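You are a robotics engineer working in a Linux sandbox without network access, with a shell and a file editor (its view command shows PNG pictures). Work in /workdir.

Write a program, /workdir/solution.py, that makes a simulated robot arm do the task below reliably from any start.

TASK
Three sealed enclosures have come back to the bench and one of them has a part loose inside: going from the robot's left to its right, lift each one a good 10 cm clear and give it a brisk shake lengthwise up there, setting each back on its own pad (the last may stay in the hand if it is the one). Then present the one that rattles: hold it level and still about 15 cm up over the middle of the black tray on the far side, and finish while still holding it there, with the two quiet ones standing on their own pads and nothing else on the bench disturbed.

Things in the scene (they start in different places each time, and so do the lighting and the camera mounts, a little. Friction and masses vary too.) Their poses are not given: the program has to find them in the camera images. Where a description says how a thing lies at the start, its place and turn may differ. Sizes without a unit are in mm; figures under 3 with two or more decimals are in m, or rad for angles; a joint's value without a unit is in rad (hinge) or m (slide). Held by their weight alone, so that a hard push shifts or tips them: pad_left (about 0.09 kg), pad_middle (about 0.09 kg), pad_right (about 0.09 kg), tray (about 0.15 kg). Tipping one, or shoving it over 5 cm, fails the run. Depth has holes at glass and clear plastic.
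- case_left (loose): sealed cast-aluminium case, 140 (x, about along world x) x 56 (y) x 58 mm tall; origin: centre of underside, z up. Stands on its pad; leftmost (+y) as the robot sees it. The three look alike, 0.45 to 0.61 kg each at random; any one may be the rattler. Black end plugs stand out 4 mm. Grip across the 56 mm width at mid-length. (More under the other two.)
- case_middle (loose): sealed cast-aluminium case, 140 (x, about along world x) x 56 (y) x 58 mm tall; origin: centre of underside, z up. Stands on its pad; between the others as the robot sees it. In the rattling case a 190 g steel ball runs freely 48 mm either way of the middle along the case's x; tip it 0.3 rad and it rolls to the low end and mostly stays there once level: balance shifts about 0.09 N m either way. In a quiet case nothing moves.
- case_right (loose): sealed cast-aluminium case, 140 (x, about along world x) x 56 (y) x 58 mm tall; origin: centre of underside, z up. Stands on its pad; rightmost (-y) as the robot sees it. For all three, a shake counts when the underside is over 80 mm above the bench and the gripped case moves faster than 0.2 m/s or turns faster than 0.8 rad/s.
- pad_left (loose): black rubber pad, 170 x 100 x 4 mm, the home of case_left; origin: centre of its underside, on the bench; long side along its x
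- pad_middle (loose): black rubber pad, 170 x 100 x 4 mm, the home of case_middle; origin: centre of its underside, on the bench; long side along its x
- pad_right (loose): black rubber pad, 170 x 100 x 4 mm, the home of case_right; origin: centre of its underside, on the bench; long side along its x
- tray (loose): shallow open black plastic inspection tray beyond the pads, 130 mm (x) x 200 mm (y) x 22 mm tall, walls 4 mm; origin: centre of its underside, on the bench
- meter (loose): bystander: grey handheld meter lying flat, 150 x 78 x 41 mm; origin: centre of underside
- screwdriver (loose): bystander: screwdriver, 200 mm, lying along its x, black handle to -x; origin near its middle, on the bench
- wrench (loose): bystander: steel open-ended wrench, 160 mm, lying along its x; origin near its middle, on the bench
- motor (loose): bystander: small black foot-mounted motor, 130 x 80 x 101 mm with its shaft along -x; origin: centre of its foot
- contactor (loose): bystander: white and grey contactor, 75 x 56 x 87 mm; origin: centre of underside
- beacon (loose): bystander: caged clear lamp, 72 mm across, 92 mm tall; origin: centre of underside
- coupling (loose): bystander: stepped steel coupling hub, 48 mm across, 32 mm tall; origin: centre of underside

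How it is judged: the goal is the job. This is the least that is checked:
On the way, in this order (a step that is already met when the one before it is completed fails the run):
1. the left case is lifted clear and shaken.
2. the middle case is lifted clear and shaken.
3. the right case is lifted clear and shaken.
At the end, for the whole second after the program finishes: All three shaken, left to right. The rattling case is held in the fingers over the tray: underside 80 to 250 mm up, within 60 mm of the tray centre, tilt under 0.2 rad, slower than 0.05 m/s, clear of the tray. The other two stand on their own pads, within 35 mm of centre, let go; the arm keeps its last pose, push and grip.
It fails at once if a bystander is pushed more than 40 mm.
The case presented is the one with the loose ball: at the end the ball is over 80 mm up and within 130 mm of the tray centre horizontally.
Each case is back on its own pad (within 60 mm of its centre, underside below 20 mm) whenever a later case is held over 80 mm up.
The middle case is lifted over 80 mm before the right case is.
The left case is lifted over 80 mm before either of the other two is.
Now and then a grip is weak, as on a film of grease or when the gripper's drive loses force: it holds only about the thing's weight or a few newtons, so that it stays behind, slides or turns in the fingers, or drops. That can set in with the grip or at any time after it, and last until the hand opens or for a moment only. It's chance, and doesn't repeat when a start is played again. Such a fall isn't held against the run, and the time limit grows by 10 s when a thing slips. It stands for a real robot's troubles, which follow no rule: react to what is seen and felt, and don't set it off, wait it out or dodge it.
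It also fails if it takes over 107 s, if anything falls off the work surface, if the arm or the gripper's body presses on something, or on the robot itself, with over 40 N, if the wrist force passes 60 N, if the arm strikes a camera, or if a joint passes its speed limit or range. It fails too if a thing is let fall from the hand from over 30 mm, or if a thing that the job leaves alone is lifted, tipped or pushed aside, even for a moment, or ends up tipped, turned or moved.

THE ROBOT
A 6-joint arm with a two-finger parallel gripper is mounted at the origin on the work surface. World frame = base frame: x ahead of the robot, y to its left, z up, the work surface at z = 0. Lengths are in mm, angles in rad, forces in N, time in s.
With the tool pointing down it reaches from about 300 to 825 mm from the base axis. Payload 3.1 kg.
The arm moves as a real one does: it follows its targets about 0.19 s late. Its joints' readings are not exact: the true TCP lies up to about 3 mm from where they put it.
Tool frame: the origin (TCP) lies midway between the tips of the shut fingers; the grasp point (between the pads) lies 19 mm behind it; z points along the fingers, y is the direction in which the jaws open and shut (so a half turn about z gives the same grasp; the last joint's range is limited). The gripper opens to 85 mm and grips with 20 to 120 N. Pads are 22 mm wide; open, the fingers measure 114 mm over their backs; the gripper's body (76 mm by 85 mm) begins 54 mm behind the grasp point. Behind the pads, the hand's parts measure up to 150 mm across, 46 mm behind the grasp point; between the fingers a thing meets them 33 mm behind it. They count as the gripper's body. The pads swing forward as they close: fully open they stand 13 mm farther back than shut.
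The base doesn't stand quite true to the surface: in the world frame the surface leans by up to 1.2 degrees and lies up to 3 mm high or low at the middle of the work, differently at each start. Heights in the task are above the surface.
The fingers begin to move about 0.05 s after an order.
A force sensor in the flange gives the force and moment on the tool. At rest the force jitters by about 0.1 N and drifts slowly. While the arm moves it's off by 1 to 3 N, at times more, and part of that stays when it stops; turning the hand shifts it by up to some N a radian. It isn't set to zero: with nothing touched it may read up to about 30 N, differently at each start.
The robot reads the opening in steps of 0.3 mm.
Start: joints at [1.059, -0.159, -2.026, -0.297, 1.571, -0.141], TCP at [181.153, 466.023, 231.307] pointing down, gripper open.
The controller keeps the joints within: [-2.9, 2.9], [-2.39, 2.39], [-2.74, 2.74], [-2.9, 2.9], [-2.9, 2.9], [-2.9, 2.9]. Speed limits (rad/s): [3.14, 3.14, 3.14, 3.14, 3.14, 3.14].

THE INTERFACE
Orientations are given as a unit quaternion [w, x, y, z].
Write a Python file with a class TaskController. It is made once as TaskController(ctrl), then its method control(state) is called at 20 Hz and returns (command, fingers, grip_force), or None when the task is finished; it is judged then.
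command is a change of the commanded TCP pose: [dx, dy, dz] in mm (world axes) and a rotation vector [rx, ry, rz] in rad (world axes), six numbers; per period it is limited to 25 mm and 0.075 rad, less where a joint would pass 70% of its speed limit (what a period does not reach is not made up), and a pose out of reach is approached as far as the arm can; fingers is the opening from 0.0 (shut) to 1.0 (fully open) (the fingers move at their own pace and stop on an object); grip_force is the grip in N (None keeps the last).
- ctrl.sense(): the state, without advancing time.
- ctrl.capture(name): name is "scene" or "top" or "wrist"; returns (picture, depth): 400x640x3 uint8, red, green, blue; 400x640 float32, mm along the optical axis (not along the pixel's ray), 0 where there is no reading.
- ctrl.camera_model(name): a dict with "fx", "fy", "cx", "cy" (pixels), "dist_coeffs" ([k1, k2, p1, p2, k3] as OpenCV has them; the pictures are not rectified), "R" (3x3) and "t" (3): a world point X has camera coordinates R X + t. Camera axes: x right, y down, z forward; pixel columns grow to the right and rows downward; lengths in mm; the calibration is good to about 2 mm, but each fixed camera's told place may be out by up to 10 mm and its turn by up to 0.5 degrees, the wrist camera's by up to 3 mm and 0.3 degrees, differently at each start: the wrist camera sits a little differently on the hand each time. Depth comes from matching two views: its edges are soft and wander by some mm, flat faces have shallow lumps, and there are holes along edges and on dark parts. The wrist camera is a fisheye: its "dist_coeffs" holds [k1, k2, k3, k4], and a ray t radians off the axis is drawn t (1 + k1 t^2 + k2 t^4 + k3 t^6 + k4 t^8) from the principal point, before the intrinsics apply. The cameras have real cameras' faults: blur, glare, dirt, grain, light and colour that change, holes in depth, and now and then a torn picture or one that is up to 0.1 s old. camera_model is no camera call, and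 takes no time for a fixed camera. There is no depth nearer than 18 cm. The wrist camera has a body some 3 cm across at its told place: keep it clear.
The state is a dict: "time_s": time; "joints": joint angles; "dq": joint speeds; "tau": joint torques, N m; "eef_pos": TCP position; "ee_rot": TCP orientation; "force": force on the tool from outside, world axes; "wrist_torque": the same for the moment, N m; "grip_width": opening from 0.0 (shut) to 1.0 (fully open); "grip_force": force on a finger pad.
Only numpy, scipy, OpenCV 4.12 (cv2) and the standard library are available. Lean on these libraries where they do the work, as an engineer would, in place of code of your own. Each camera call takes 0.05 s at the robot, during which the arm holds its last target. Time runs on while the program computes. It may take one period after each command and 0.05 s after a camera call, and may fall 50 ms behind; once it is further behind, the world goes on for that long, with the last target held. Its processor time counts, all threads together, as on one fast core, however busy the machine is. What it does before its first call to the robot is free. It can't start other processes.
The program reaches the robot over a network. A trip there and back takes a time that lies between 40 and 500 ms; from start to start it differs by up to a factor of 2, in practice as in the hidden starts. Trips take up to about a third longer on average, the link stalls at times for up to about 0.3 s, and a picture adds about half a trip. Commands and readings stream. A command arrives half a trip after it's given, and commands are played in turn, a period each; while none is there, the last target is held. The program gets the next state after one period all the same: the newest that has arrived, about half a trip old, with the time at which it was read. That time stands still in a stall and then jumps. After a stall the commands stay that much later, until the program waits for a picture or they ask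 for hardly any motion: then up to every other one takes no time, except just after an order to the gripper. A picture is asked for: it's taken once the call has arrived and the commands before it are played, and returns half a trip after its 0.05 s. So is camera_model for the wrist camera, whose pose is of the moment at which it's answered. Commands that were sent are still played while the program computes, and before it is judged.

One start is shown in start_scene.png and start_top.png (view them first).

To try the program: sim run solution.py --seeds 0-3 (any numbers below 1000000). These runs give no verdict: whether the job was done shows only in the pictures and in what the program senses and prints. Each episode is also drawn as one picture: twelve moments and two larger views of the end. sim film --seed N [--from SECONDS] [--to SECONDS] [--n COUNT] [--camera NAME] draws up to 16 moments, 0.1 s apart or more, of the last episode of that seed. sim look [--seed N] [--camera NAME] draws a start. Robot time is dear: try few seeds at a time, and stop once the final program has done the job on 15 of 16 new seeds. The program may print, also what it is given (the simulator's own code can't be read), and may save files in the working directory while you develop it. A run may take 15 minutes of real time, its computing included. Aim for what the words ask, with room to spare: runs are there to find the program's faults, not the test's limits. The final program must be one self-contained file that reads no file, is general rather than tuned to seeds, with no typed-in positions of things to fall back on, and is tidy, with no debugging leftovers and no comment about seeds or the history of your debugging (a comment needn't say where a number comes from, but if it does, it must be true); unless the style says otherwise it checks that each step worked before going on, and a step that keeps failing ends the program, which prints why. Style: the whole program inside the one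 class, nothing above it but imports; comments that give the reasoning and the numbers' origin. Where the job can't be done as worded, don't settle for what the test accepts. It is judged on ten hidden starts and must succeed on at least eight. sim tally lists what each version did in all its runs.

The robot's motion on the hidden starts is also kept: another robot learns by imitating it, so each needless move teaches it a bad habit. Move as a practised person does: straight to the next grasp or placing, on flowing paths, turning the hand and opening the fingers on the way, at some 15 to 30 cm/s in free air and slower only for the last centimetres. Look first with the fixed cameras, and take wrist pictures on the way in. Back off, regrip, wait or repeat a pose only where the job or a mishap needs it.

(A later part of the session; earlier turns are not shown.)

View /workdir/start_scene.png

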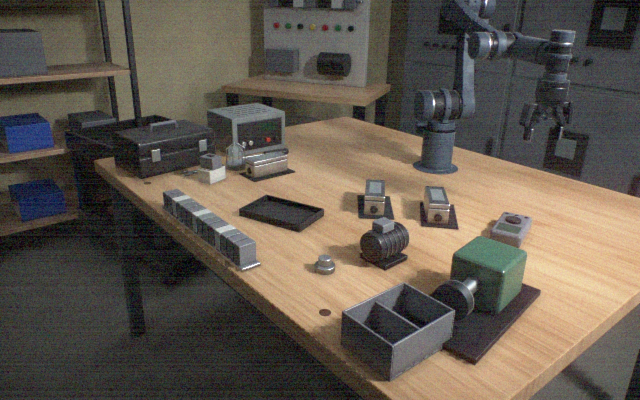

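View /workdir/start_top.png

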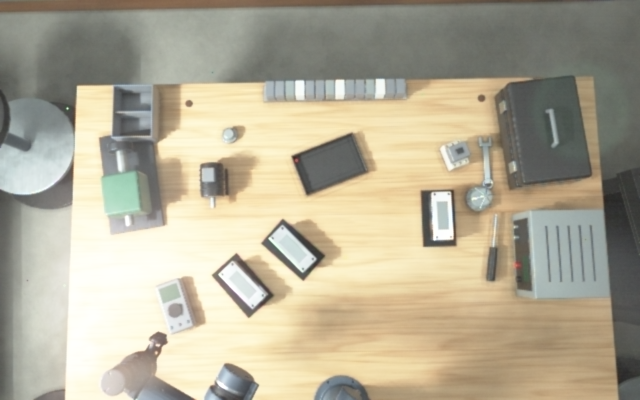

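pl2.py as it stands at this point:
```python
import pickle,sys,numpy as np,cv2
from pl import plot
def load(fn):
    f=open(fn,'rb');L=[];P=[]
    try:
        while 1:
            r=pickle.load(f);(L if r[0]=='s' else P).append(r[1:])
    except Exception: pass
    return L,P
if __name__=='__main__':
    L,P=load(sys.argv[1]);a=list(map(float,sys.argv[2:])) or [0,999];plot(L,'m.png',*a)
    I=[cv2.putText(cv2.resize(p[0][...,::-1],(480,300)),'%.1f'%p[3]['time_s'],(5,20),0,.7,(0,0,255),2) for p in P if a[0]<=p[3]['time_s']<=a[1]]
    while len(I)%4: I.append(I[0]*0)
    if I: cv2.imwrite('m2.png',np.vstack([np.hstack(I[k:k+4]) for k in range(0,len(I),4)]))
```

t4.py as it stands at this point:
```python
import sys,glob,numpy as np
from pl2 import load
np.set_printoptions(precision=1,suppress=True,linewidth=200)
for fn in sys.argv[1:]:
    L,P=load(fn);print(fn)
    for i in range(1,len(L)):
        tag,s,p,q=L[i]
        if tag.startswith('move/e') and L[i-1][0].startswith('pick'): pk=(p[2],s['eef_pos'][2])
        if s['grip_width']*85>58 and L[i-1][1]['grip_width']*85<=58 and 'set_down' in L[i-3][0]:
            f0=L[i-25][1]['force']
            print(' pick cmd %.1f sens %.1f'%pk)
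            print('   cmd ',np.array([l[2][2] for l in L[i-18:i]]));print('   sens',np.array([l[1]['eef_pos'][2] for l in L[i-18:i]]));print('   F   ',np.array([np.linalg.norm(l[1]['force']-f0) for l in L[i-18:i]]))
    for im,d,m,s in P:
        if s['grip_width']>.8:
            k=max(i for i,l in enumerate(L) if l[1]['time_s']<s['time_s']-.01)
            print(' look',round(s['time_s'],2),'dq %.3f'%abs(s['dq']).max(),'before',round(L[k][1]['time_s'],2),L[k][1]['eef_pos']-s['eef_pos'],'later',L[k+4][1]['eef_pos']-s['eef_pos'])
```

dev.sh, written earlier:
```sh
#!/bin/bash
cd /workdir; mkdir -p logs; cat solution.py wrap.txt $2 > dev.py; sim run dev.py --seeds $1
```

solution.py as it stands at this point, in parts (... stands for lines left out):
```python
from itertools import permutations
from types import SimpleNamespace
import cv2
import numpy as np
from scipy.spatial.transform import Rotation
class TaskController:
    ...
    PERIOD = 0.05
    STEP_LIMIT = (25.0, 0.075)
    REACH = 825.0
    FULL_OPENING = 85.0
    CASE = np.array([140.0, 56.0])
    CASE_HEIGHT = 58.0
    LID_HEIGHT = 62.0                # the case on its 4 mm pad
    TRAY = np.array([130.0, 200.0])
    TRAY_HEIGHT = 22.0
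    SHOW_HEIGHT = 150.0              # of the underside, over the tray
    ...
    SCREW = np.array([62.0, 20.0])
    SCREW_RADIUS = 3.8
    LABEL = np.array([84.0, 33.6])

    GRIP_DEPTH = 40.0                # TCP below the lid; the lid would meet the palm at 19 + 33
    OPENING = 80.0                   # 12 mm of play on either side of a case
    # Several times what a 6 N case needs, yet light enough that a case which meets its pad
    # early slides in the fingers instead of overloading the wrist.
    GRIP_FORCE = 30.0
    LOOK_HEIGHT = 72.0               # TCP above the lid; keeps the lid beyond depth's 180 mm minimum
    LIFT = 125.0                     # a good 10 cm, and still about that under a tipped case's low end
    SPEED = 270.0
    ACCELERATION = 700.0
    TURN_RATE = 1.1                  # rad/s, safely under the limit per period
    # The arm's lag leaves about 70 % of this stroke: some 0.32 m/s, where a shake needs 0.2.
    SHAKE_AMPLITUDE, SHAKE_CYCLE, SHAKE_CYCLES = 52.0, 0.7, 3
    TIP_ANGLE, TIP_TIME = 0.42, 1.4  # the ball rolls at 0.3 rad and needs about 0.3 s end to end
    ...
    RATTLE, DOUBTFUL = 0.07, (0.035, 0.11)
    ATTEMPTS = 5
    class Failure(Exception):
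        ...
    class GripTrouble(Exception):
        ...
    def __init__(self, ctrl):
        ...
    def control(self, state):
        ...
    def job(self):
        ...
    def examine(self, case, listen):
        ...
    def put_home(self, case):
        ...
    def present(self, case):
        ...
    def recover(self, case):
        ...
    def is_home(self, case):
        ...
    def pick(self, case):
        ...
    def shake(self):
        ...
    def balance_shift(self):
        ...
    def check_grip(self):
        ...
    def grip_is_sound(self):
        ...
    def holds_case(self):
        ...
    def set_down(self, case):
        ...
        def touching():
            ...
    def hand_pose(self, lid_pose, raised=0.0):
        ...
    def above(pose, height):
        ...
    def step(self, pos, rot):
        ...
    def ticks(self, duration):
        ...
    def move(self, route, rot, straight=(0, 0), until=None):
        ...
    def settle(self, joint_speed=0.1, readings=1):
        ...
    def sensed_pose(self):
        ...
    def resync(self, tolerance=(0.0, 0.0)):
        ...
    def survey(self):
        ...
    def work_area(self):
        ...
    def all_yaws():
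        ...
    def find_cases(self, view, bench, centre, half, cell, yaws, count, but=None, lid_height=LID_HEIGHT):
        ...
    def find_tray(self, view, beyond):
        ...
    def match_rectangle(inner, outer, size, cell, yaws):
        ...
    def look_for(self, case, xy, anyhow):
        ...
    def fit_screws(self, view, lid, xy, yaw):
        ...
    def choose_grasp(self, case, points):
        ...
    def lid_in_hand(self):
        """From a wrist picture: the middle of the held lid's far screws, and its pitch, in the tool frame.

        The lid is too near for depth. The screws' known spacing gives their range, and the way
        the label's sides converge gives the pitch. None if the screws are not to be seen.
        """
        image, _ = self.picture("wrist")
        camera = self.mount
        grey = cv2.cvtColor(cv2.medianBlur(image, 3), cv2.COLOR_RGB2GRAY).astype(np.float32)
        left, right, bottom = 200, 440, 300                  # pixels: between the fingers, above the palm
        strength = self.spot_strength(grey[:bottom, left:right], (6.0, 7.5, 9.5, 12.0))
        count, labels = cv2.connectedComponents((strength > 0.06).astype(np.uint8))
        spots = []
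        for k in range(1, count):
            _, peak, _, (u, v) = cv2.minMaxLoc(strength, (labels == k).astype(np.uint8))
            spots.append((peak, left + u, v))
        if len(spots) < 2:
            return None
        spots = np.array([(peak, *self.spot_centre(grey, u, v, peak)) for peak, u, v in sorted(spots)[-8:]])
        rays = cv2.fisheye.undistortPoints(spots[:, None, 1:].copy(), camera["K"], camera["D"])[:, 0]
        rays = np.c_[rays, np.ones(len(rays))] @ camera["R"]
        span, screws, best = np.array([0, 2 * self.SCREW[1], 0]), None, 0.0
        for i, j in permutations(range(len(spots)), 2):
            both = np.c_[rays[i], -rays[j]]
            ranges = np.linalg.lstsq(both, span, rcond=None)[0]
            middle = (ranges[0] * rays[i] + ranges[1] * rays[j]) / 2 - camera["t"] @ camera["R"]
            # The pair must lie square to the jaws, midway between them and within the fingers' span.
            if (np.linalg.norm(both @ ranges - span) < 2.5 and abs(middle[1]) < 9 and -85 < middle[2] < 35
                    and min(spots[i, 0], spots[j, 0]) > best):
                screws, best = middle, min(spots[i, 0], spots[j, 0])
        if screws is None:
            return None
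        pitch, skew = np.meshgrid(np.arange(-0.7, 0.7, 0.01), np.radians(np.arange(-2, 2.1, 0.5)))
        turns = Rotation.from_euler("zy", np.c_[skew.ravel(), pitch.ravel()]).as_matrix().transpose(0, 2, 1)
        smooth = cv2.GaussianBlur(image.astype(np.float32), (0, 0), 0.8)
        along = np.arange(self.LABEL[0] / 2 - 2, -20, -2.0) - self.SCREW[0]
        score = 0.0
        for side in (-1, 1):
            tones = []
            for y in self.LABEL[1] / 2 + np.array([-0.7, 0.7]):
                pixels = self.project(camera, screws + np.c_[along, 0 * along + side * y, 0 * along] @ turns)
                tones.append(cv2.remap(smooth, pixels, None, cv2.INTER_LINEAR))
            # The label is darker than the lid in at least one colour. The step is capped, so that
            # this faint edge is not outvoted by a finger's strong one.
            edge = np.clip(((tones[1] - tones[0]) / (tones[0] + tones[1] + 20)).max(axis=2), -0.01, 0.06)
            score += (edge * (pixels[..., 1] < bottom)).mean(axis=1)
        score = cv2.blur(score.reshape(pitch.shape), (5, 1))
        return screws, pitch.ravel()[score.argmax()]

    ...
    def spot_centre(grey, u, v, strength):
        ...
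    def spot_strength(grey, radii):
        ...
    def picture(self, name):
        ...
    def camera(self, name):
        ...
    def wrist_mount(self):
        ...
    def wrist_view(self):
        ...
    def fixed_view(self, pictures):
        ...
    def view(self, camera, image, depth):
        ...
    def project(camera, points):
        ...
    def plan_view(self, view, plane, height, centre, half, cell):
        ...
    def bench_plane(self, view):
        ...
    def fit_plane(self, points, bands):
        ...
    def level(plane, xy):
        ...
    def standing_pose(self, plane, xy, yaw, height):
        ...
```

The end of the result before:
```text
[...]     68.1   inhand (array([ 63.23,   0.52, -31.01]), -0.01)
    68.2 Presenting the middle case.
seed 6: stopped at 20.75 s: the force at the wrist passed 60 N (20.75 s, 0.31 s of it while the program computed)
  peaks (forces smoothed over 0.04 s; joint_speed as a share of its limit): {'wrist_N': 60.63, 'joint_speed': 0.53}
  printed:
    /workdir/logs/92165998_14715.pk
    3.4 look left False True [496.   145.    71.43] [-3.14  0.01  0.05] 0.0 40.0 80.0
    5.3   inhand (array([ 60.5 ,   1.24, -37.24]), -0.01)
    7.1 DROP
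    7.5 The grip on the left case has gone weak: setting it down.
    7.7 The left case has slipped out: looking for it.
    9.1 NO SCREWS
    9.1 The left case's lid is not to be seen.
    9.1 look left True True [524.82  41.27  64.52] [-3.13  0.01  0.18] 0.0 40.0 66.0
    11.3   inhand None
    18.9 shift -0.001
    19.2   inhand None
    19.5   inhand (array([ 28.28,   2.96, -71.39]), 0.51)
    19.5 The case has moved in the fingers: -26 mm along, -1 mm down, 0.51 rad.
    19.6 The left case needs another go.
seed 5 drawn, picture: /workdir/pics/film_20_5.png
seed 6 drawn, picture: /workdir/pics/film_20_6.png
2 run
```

```bash
cd /workdir; python3 pl2.py logs/92165998_14715.pk; cp m2.png m3.png;  python3 pl2.py logs/92165998_14713.pk; sim film --seed 6 --from 6.9 --to 8.4 --n 16
```

View /workdir/m2.png

View /workdir/m3.png

```text
picture: /workdir/pics/part_1_6.png
```

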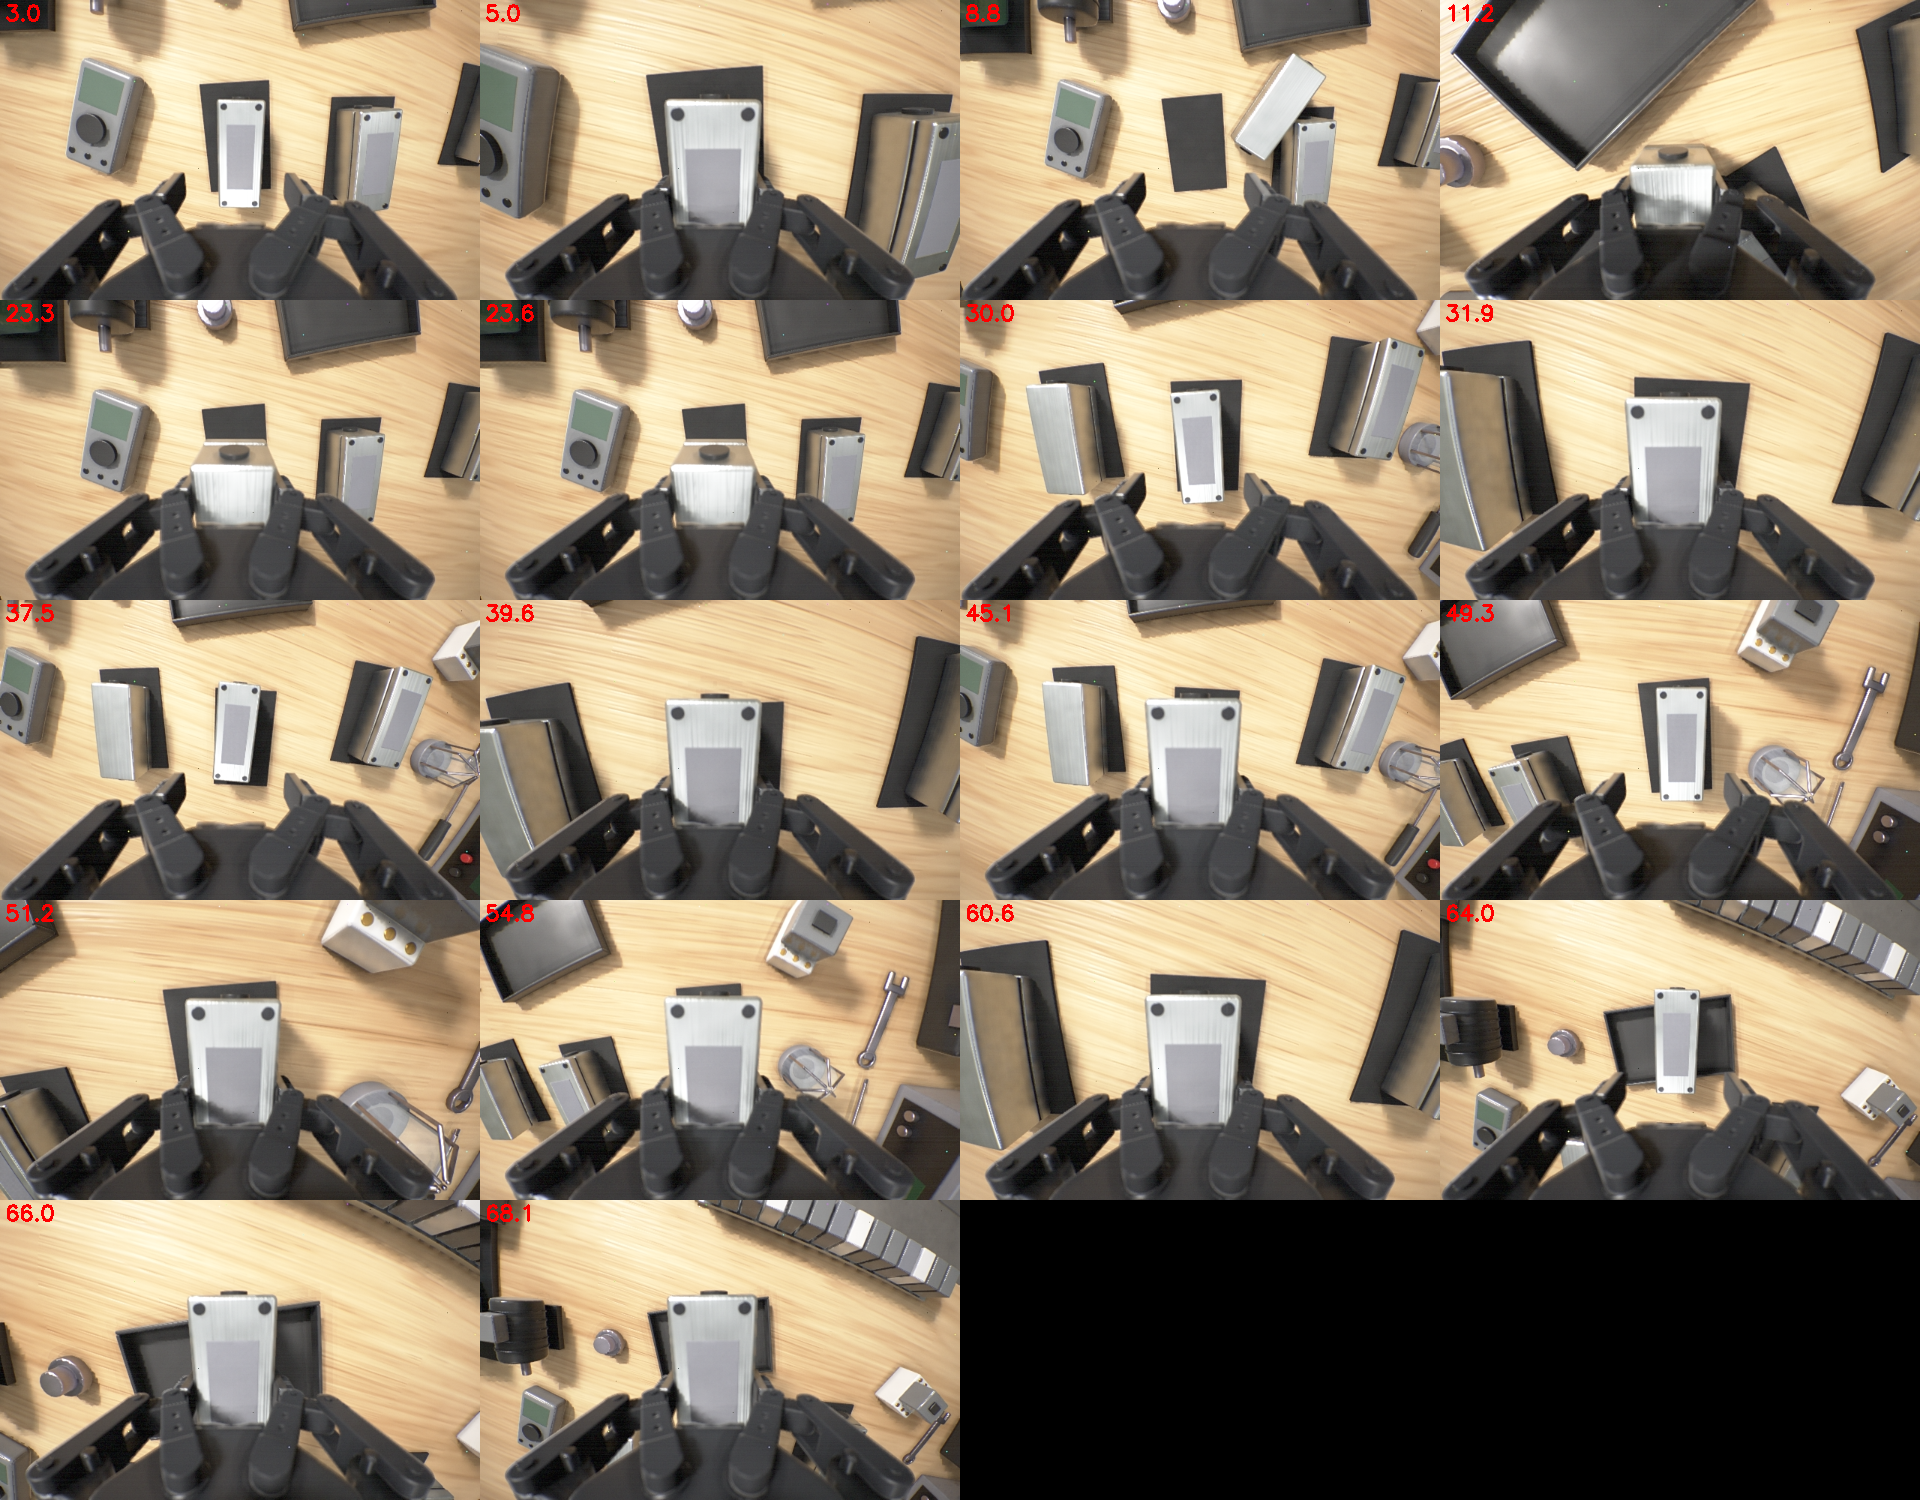

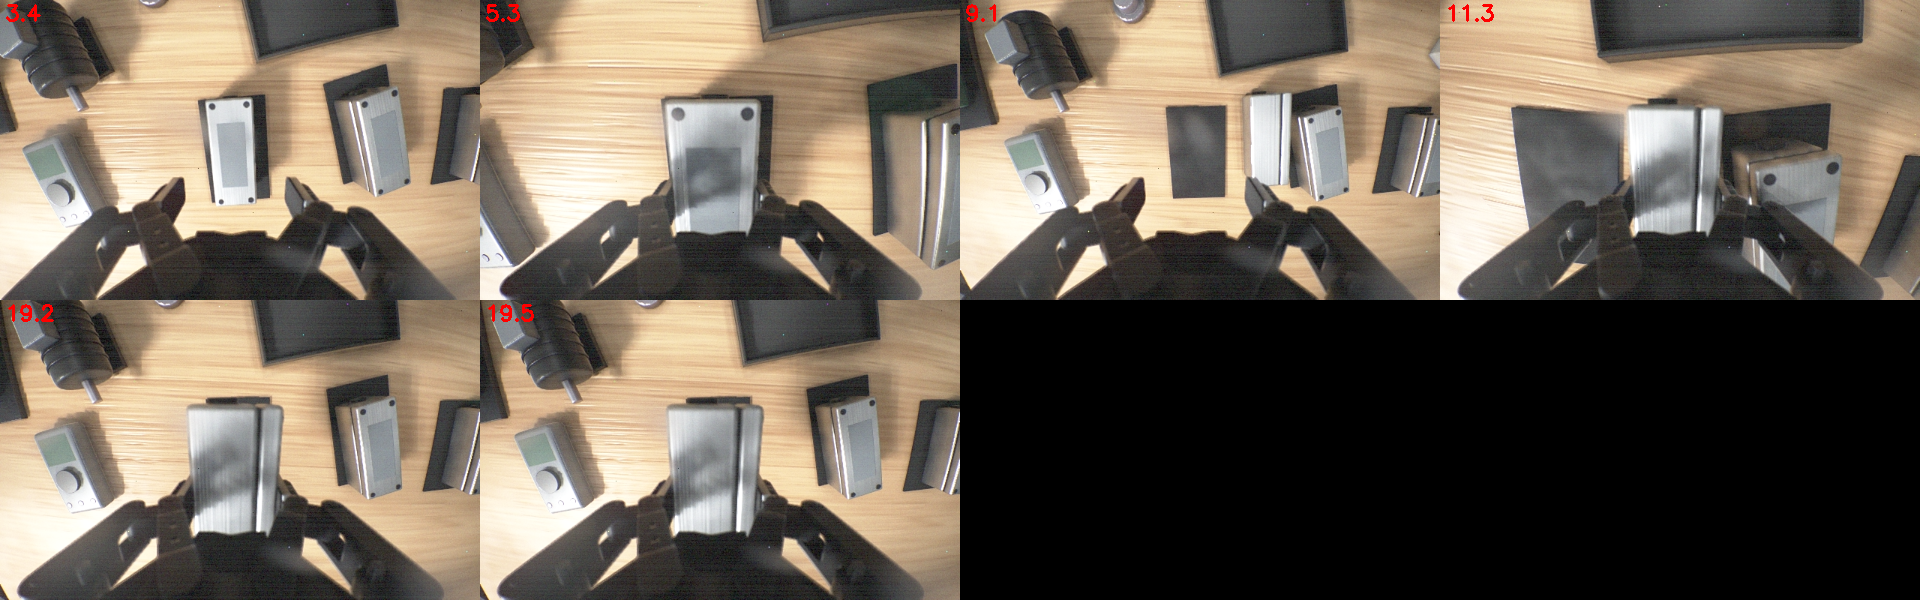

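View /workdir/pics/part_1_6.png

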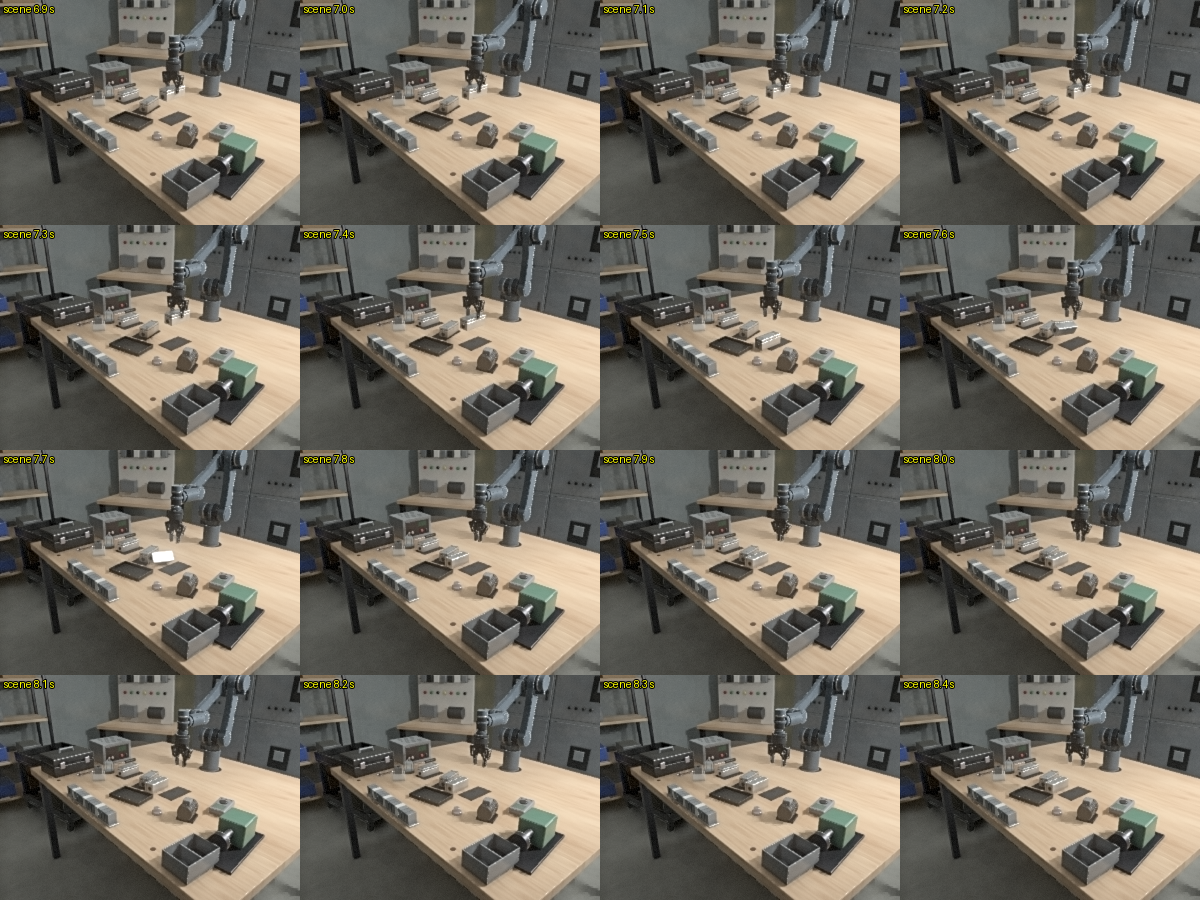

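```bash
cd /workdir; python3 - <<'E'
s=open('solution.py').read()
def rep(a,b):
    global s
    assert s.count(a)==1,a
    s=s.replace(a,b)
rep("np.array([0, 2 * self.SCREW[1], 0]), None, 0.0","np.array([0, 2 * self.SCREW[1], 0]), None, 0.12")
rep("LIFT = 125.0                     # a good 10 cm, and still about that under a tipped case's low end","LIFT = 115.0                     # a good 10 cm, and no more: a case that slips falls that far")
open('solution.py','w').write(s)
E
./dev.sh 100-111 > r1.txt; grep -vE "inhand \(|look (left|middle|right) False True.* 0.0 40.0 80.0|printed|drawn" r1.txt | cut -c1-170 | sed 's/peaks.*limit)//'
```

```text
seed 100: ran (41.95 s, 0.15 s of it while the program computed)
  : {'wrist_N': 24.79, 'joint_speed': 0.55}
    /workdir/logs/92168711_18260.pk
    12.1 shift 0.164
    21.9 The case has moved in the fingers: -0 mm along, 2 mm down, -0.01 rad.
    32.0 The case has moved in the fingers: 1 mm along, 4 mm down, 0.00 rad.
    40.5 Presenting the left case.
seed 101: ran (42.17 s, 0.15 s of it while the program computed)
  : {'wrist_N': 11.7, 'joint_speed': 0.59}
    /workdir/logs/92168708_18261.pk
    12.4 shift 0.001
    25.6 shift -0.003
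    25.8 The case has moved in the fingers: -1 mm along, 2 mm down, -0.03 rad.
    39.0 shift 0.160
    40.8 Presenting the right case.
seed 102: ran (41.02 s, 0.15 s of it while the program computed)
  : {'wrist_N': 11.57, 'joint_speed': 0.56}
    /workdir/logs/92168708_18263.pk
    11.8 shift -0.003
    12.0 The case has moved in the fingers: -1 mm along, 4 mm down, -0.03 rad.
    24.6 shift -0.006
    37.7 shift 0.161
    39.6 Presenting the right case.
seed 103: ran (47.85 s, 0.36 s of it while the program computed)
  : {'wrist_N': 17.19, 'joint_speed': 0.56}
    /workdir/logs/92168708_18269.pk
    13.0 shift -0.019
    26.9 shift 0.173
    27.2 The case has moved in the fingers: 0 mm along, 2 mm down, -0.04 rad.
    46.4 Presenting the middle case.
seed 104: ran (23.17 s, 0.17 s of it while the program computed)
  : {'wrist_N': 34.38, 'joint_speed': 0.47}
    /workdir/logs/92169787_20986.pk
    11.9 shift -0.000
    18.0 The grip on the middle case has gone weak: setting it down.
    21.6 Stopped: the middle case does not come to rest on its pad
seed 105: ran (42.58 s, 0.15 s of it while the program computed)
  : {'wrist_N': 14.54, 'joint_speed': 0.55}
    /workdir/logs/92169793_20989.pk
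    11.8 shift 0.156
    12.1 The case has moved in the fingers: 1 mm along, 2 mm down, 0.02 rad.
    41.1 Presenting the left case.
seed 106: ran (38.16 s, 0.23 s of it while the program computed)
  : {'wrist_N': 16.36, 'joint_speed': 0.48}
    /workdir/logs/92169891_21305.pk
    12.4 shift 0.184
    36.8 Presenting the left case.
seed 107: ran (51.01 s, 0.19 s of it while the program computed)
  : {'wrist_N': 11.84, 'joint_speed': 0.54}
    /workdir/logs/92170017_21680.pk
    5.5 The left case has slipped out: looking for it.
    6.6 look left True True [488.23 273.98  62.72] [ 3.14 -0.    0.4 ] 0.0 40.0 80.0
    19.6 shift -0.009
    32.5 shift 0.201
    49.6 Presenting the middle case.
seed 108: ran (43.74 s, 0.62 s of it while the program computed)
  : {'wrist_N': 15.9, 'joint_speed': 0.57}
    /workdir/logs/92170499_23051.pk
    12.7 shift -0.009
    26.3 shift 0.012
    39.8 shift 0.165
    42.3 Presenting the right case.
seed 109: ran (42.15 s, 0.13 s of it while the program computed)
  : {'wrist_N': 15.53, 'joint_speed': 0.52}
    /workdir/logs/92170858_24193.pk
    12.1 shift -0.002
    25.4 shift -0.004
    38.4 shift 0.179
    40.7 Presenting the right case.
seed 110: ran (44.19 s, 0.12 s of it while the program computed)
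  : {'wrist_N': 17.1, 'joint_speed': 0.57}
    /workdir/logs/92170924_24459.pk
    5.2   inhand None
    12.4 shift -0.005
    12.8 The case has moved in the fingers: -1 mm along, 0 mm down, -0.02 rad.
    26.9 shift 0.017
    40.5 shift 0.192
    42.7 Presenting the right case.
seed 111: ran (40.16 s, 0.12 s of it while the program computed)
  : {'wrist_N': 14.01, 'joint_speed': 0.56}
    /workdir/logs/92171620_26160.pk
    11.4 shift 0.004
    23.9 shift -0.003
    36.8 shift 0.181
    38.8 Presenting the right case.
12 run
```

```bash
cd /workdir; grep -A14 -E "seed (104|100|110): ran" r1.txt | cut -c1-120; python3 pl2.py logs/92170924_24459.pk 0 14; cp m2.png m3.png; python3 pl2.py logs/92169787_20986.pk 15 23;  python3 - <<'E'
from pl2 import *
np.set_printoptions(precision=1,suppress=True)
L,P=load('logs/92169787_20986.pk')
for t,s,p,q in L[::2]:
    if s['time_s']>17:print(t,round(s['time_s'],2),p[2].round(1),s['eef_pos'],s['force'],round(s['grip_width']*85,1),round(s['grip_force'],1))
E
```

View /workdir/m2.png

View /workdir/m3.png

```text
seed 100: ran (41.95 s, 0.15 s of it while the program computed)
  peaks (forces smoothed over 0.04 s; joint_speed as a share of its limit): {'wrist_N': 24.79, 'joint_speed': 0.55}
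  printed:
    /workdir/logs/92168711_18260.pk
    3.1 look left False True [435.5  178.    64.78] [3.14 0.   0.18] 0.0 40.0 80.0
    5.0   inhand (array([ 60.89,  -0.01, -39.  ]), -0.1)
    12.1 shift 0.164
    12.4   inhand (array([ 60.98,   0.04, -38.95]), 0.19)
    16.5 look middle False True [443.   -12.    65.08] [3.14 0.   0.14] 0.0 40.0 80.0
    18.4   inhand (array([ 60.84,   0.09, -38.75]), 0.0)
    21.9   inhand (array([ 60.77,   0.4 , -36.06]), -0.01)
    21.9 The case has moved in the fingers: -0 mm along, 2 mm down, -0.01 rad.
    26.6 look right False True [ 512.   -171.     64.72] [3.14 0.   0.22] 0.0 40.0 80.0
    28.5   inhand (array([ 60.12,   0.56, -38.57]), -0.01)
    32.0   inhand (array([ 60.84,   0.4 , -34.79]), 0.0)
--
seed 104: ran (23.17 s, 0.17 s of it while the program computed)
  peaks (forces smoothed over 0.04 s; joint_speed as a share of its limit): {'wrist_N': 34.38, 'joint_speed': 0.47}
  printed:
    /workdir/logs/92169787_20986.pk
    3.0 look left False True [443.5  268.    67.47] [-3.13  0.   -0.03] 0.0 40.0 80.0
    4.8   inhand (array([ 60.53,  -0.11, -39.75]), 0.03)
    11.9 shift -0.000
    12.2   inhand (array([ 60.56,  -0.16, -39.56]), 0.03)
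    16.1 look middle False True [468.5   81.5   65.54] [-3.13 -0.    0.18] 0.0 40.0 80.0
    17.9   inhand (array([ 61.88,  -0.4 , -39.31]), 0.01)
    18.0 The grip on the middle case has gone weak: setting it down.
    18.3   inhand (array([ 62.2 ,  -0.33, -40.14]), 0.01)
    21.6 Stopped: the middle case does not come to rest on its pad
seed 105: ran (42.58 s, 0.15 s of it while the program computed)
  peaks (forces smoothed over 0.04 s; joint_speed as a share of its limit): {'wrist_N': 14.54, 'joint_speed': 0.55}
--
seed 110: ran (44.19 s, 0.12 s of it while the program computed)
  peaks (forces smoothed over 0.04 s; joint_speed as a share of its limit): {'wrist_N': 17.1, 'joint_speed': 0.57}
  printed:
    /workdir/logs/92170924_24459.pk
    3.4 look left False True [543.  206.   66.4] [-3.13 -0.03 -0.19] 0.0 40.0 80.0
    5.2   inhand None
    12.4 shift -0.005
    12.8   inhand (array([ 60.59,   0.21, -38.38]), -0.02)
    12.8 The case has moved in the fingers: -1 mm along, 0 mm down, -0.02 rad.
    17.8 look middle False True [442.    19.5   63.37] [-3.13 -0.02 -0.31] 0.0 40.0 80.0
    19.7   inhand (array([ 61.63,   0.82, -38.92]), -0.04)
    26.9 shift 0.017
    27.2   inhand (array([ 61.65,   0.82, -38.99]), -0.06)
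    31.4 look right False True [ 443.  -163.5   62.7] [-3.13 -0.03 -0.23] 0.0 40.0 80.0
    33.3   inhand (array([ 60.61,   0.21, -38.31]), 0.03)
pick/examine 17.05 25.5 [467.7  84.3  41.5] [ 0.6 -6.7  5.4] 80.1 0.0
pick/examine 17.15 25.5 [467.9  84.3  34.2] [-0.  -6.3  5.8] 80.1 0.0
pick/examine 17.25 25.5 [468.1  84.3  29.6] [ 0.4 -6.4  5.9] 75.6 0.0
pick/examine 17.34 25.5 [468.1  84.3  27.4] [ 0.6 -6.7  5.8] 65.8 0.0
pick/examine 17.45 25.5 [468.3  83.9  26.4] [ 0.3 -6.3  6.1] 60.2 0.0
pick/examine 17.54 25.5 [468.8  82.1  26.3] [ 0.5 -8.2  7.5] 56.4 0.7
move/examine 17.94 26.8 [468.8  81.9  25.8] [ 0.5 -7.2  7.2] 55.8 9.1
check_grip/examine/recover 18.04 29.8 [468.7  81.8  25.7] [ 0.8 -7.2  7. ] 55.8 9.0
move/examine/recover/set_down 18.49 31.5 [467.7  81.7  27.6] [ 0.5 -7.3  5.1] 55.8 8.5
set_down/examine/recover 18.59 30.8 [467.8  81.7  28.3] [ 0.6 -7.3  5.1] 55.8 8.6
set_down/examine/recover 18.69 30.1 [467.8  81.7  28.9] [ 0.7 -7.2  5.1] 55.8 8.8
set_down/examine/recover 18.79 29.4 [467.8  81.6  29.8] [ 0.4 -7.3  5.2] 55.8 8.7
set_down/examine/recover 18.89 28.7 [467.8  81.6  30.2] [ 0.6 -7.   5.2] 55.8 8.7
set_down/examine/recover 18.99 28.0 [467.8  81.6  30.2] [ 0.3 -7.1  5.3] 55.8 8.8
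set_down/examine/recover 19.09 27.3 [467.8  81.6  30.2] [ 0.5 -7.1  5.3] 55.8 8.9
set_down/examine/recover 19.19 26.6 [467.9  81.6  30.2] [-0.4 -7.   6. ] 55.8 9.0
set_down/examine/recover 19.29 26.3 [468.5  81.7  30. ] [ 0.2 -7.   6.8] 55.8 9.3
set_down/examine/recover 19.39 25.6 [468.6  81.8  29. ] [ 0.3 -6.9  6.7] 55.8 9.6
set_down/examine/recover 19.49 24.9 [468.5  81.8  27.9] [ 0.6 -6.9  6.6] 55.8 10.0
set_down/examine/recover 19.59 24.2 [468.6  81.8  27.1] [ 0.6 -6.9  6.8] 55.8 10.2
set_down/examine/recover 19.69 23.5 [468.6  81.8  26.3] [ 0.6 -7.   6.7] 55.8 9.1
set_down/examine/recover 19.79 22.8 [468.7  81.8  25.7] [ 0.4 -7.3  7. ] 55.8 9.0
set_down/examine/recover 19.89 22.1 [468.8  81.8  25. ] [ 0.3 -7.2  6.7] 55.8 9.0
set_down/examine/recover 19.98 21.4 [468.9  81.9  24.4] [ 0.5 -7.3  6.8] 55.8 9.0
set_down/examine/recover 20.09 20.7 [469.   81.9  23.7] [ 0.7 -7.1  7. ] 55.8 9.0
set_down/examine/recover 20.19 20.0 [469.1  81.9  23.1] [ 0.6 -7.2  7.1] 55.8 9.0
set_down/examine/recover 20.29 19.3 [469.2  82.   22.5] [ 0.4 -6.9  7.1] 55.8 9.0
set_down/examine/recover 20.39 18.6 [469.3  82.   21.9] [ 0.6 -6.8  7.1] 55.8 9.0
set_down/examine/recover 20.49 17.9 [469.4  82.   21.2] [ 0.9 -6.8  7.3] 55.8 8.9
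set_down/examine/recover 20.58 17.2 [468.9  81.9  20.3] [ 0.8 -7.5  7.1] 55.8 9.0
set_down/examine/recover 20.69 16.5 [468.7  81.9  19.3] [ 0.7 -7.5  7.2] 55.8 9.0
set_down/examine/recover 20.79 15.8 [468.6  81.9  18.6] [ 0.7 -7.4  7.2] 55.8 9.0
set_down/examine/recover 20.89 15.1 [468.5  81.9  17.8] [ 0.6 -7.4  7.2] 55.8 9.0
set_down/examine/recover 20.98 14.4 [468.5  81.9  17.2] [ 0.9 -7.4  7.2] 55.8 9.0
set_down/examine/recover 21.09 13.7 [468.5  81.9  16.4] [ 0.9 -7.5  7. ] 55.8 9.0
set_down/examine/recover 21.19 13.0 [468.5  81.9  15.7] [ 0.9 -7.   7.2] 55.8 9.0
set_down/examine/recover 21.24 12.3 [468.5  81.9  15.3] [ 0.7 -7.1  7.1] 55.8 9.0
set_down/examine/recover 21.38 11.6 [468.5  81.9  14.3] [ 0.7 -7.   7.2] 55.8 8.9
set_down/examine/recover 21.48 10.9 [468.4  81.9  13.7] [ 0.3 -7.   7. ] 55.8 8.9
/ 21.59 10.5 [468.5  81.9  13.4] [ 0.3 -7.1  7.2] 55.8 8.9
```

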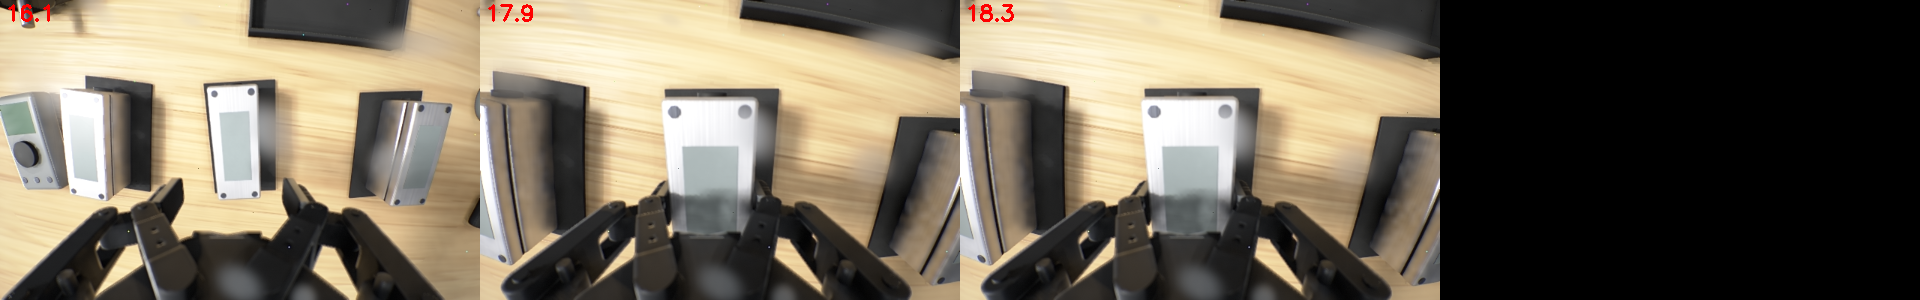

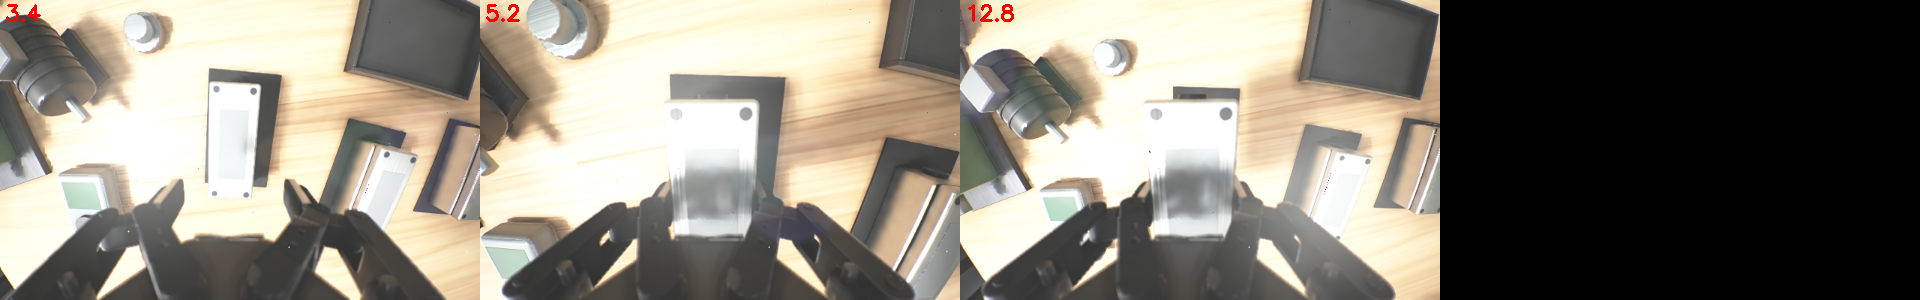

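```bash
cd /workdir; python3 pl2.py logs/92168711_18260.pk 17 34; python3 t4.py logs/92169787_20986.pk logs/92168711_18260.pk | grep -v look
```

View /workdir/m.png

```text
logs/92169787_20986.pk
 pick cmd 28.7 sens 28.3
   cmd  [27.5 27.5 27.5 27.5 27.5 27.5 27.5 27.1 26.8 26.4 26.1 25.7 25.4 25.4 25.4 25.4 25.4 25.4]
   sens [55.5 49.4 44.4 40.4 37.1 34.3 32.4 30.5 29.5 28.9 28.5 28.5 28.4 28.4 28.4 28.3 28.3 28.3]
   F    [ 1.7  1.8  1.8  2.1  1.5  1.3  1.9  1.5  1.7  1.3  0.6  1.1  3.3  6.5  9.6 15.4 18.7 22.7]
logs/92168711_18260.pk
 pick cmd 26.0 sens 25.7
   cmd  [24.8 24.8 24.8 24.8 24.8 24.8 24.8 24.4 24.1 23.7 23.4 23.  23.  23.  23.  23.  23.  23. ]
   sens [48.4 43.1 38.8 35.3 32.5 30.1 28.3 27.2 26.5 26.  25.8 25.8 25.8 25.8 25.8 25.7 25.7 25.3]
   F    [ 2.4  1.4  1.7  1.7  1.5  1.7  1.4  1.2  1.2  1.4  0.7  2.9  6.3  9.3 11.9 14.5 14.5  3.7]
 pick cmd 26.3 sens 26.3
   cmd  [29.6 29.3 28.9 28.6 28.2 27.9 27.5 27.2 26.8 26.5 26.1 25.8 25.8 25.8 25.8 25.8 25.8 25.8]
   sens [33.2 32.8 32.5 32.1 31.7 31.3 31.  30.6 30.3 29.9 29.6 29.4 29.2 29.1 28.9 28.9 28.9 28.5]
   F    [ 0.3  0.6  0.8  0.8  0.4  0.   0.2  0.4  0.4  0.4  0.4  3.2  6.1  9.3 19.7 27.5 27.5  4.8]
 pick cmd 26.0 sens 25.6
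   cmd  [30.6 30.3 29.9 29.6 29.2 28.9 28.5 28.2 27.8 27.5 27.1 26.8 26.8 26.8 26.8 26.8 26.8 26.8]
   sens [33.7 33.3 32.9 32.6 32.2 31.8 31.5 31.1 30.8 30.4 30.1 29.9 29.8 29.8 29.8 29.8 29.8 29.4]
   F    [ 0.6  0.5  0.3  0.1  0.3  0.2  0.2  0.4  0.5  0.3  0.1  2.8  7.6 12.1 15.8 18.2 21.3  5.4]
```

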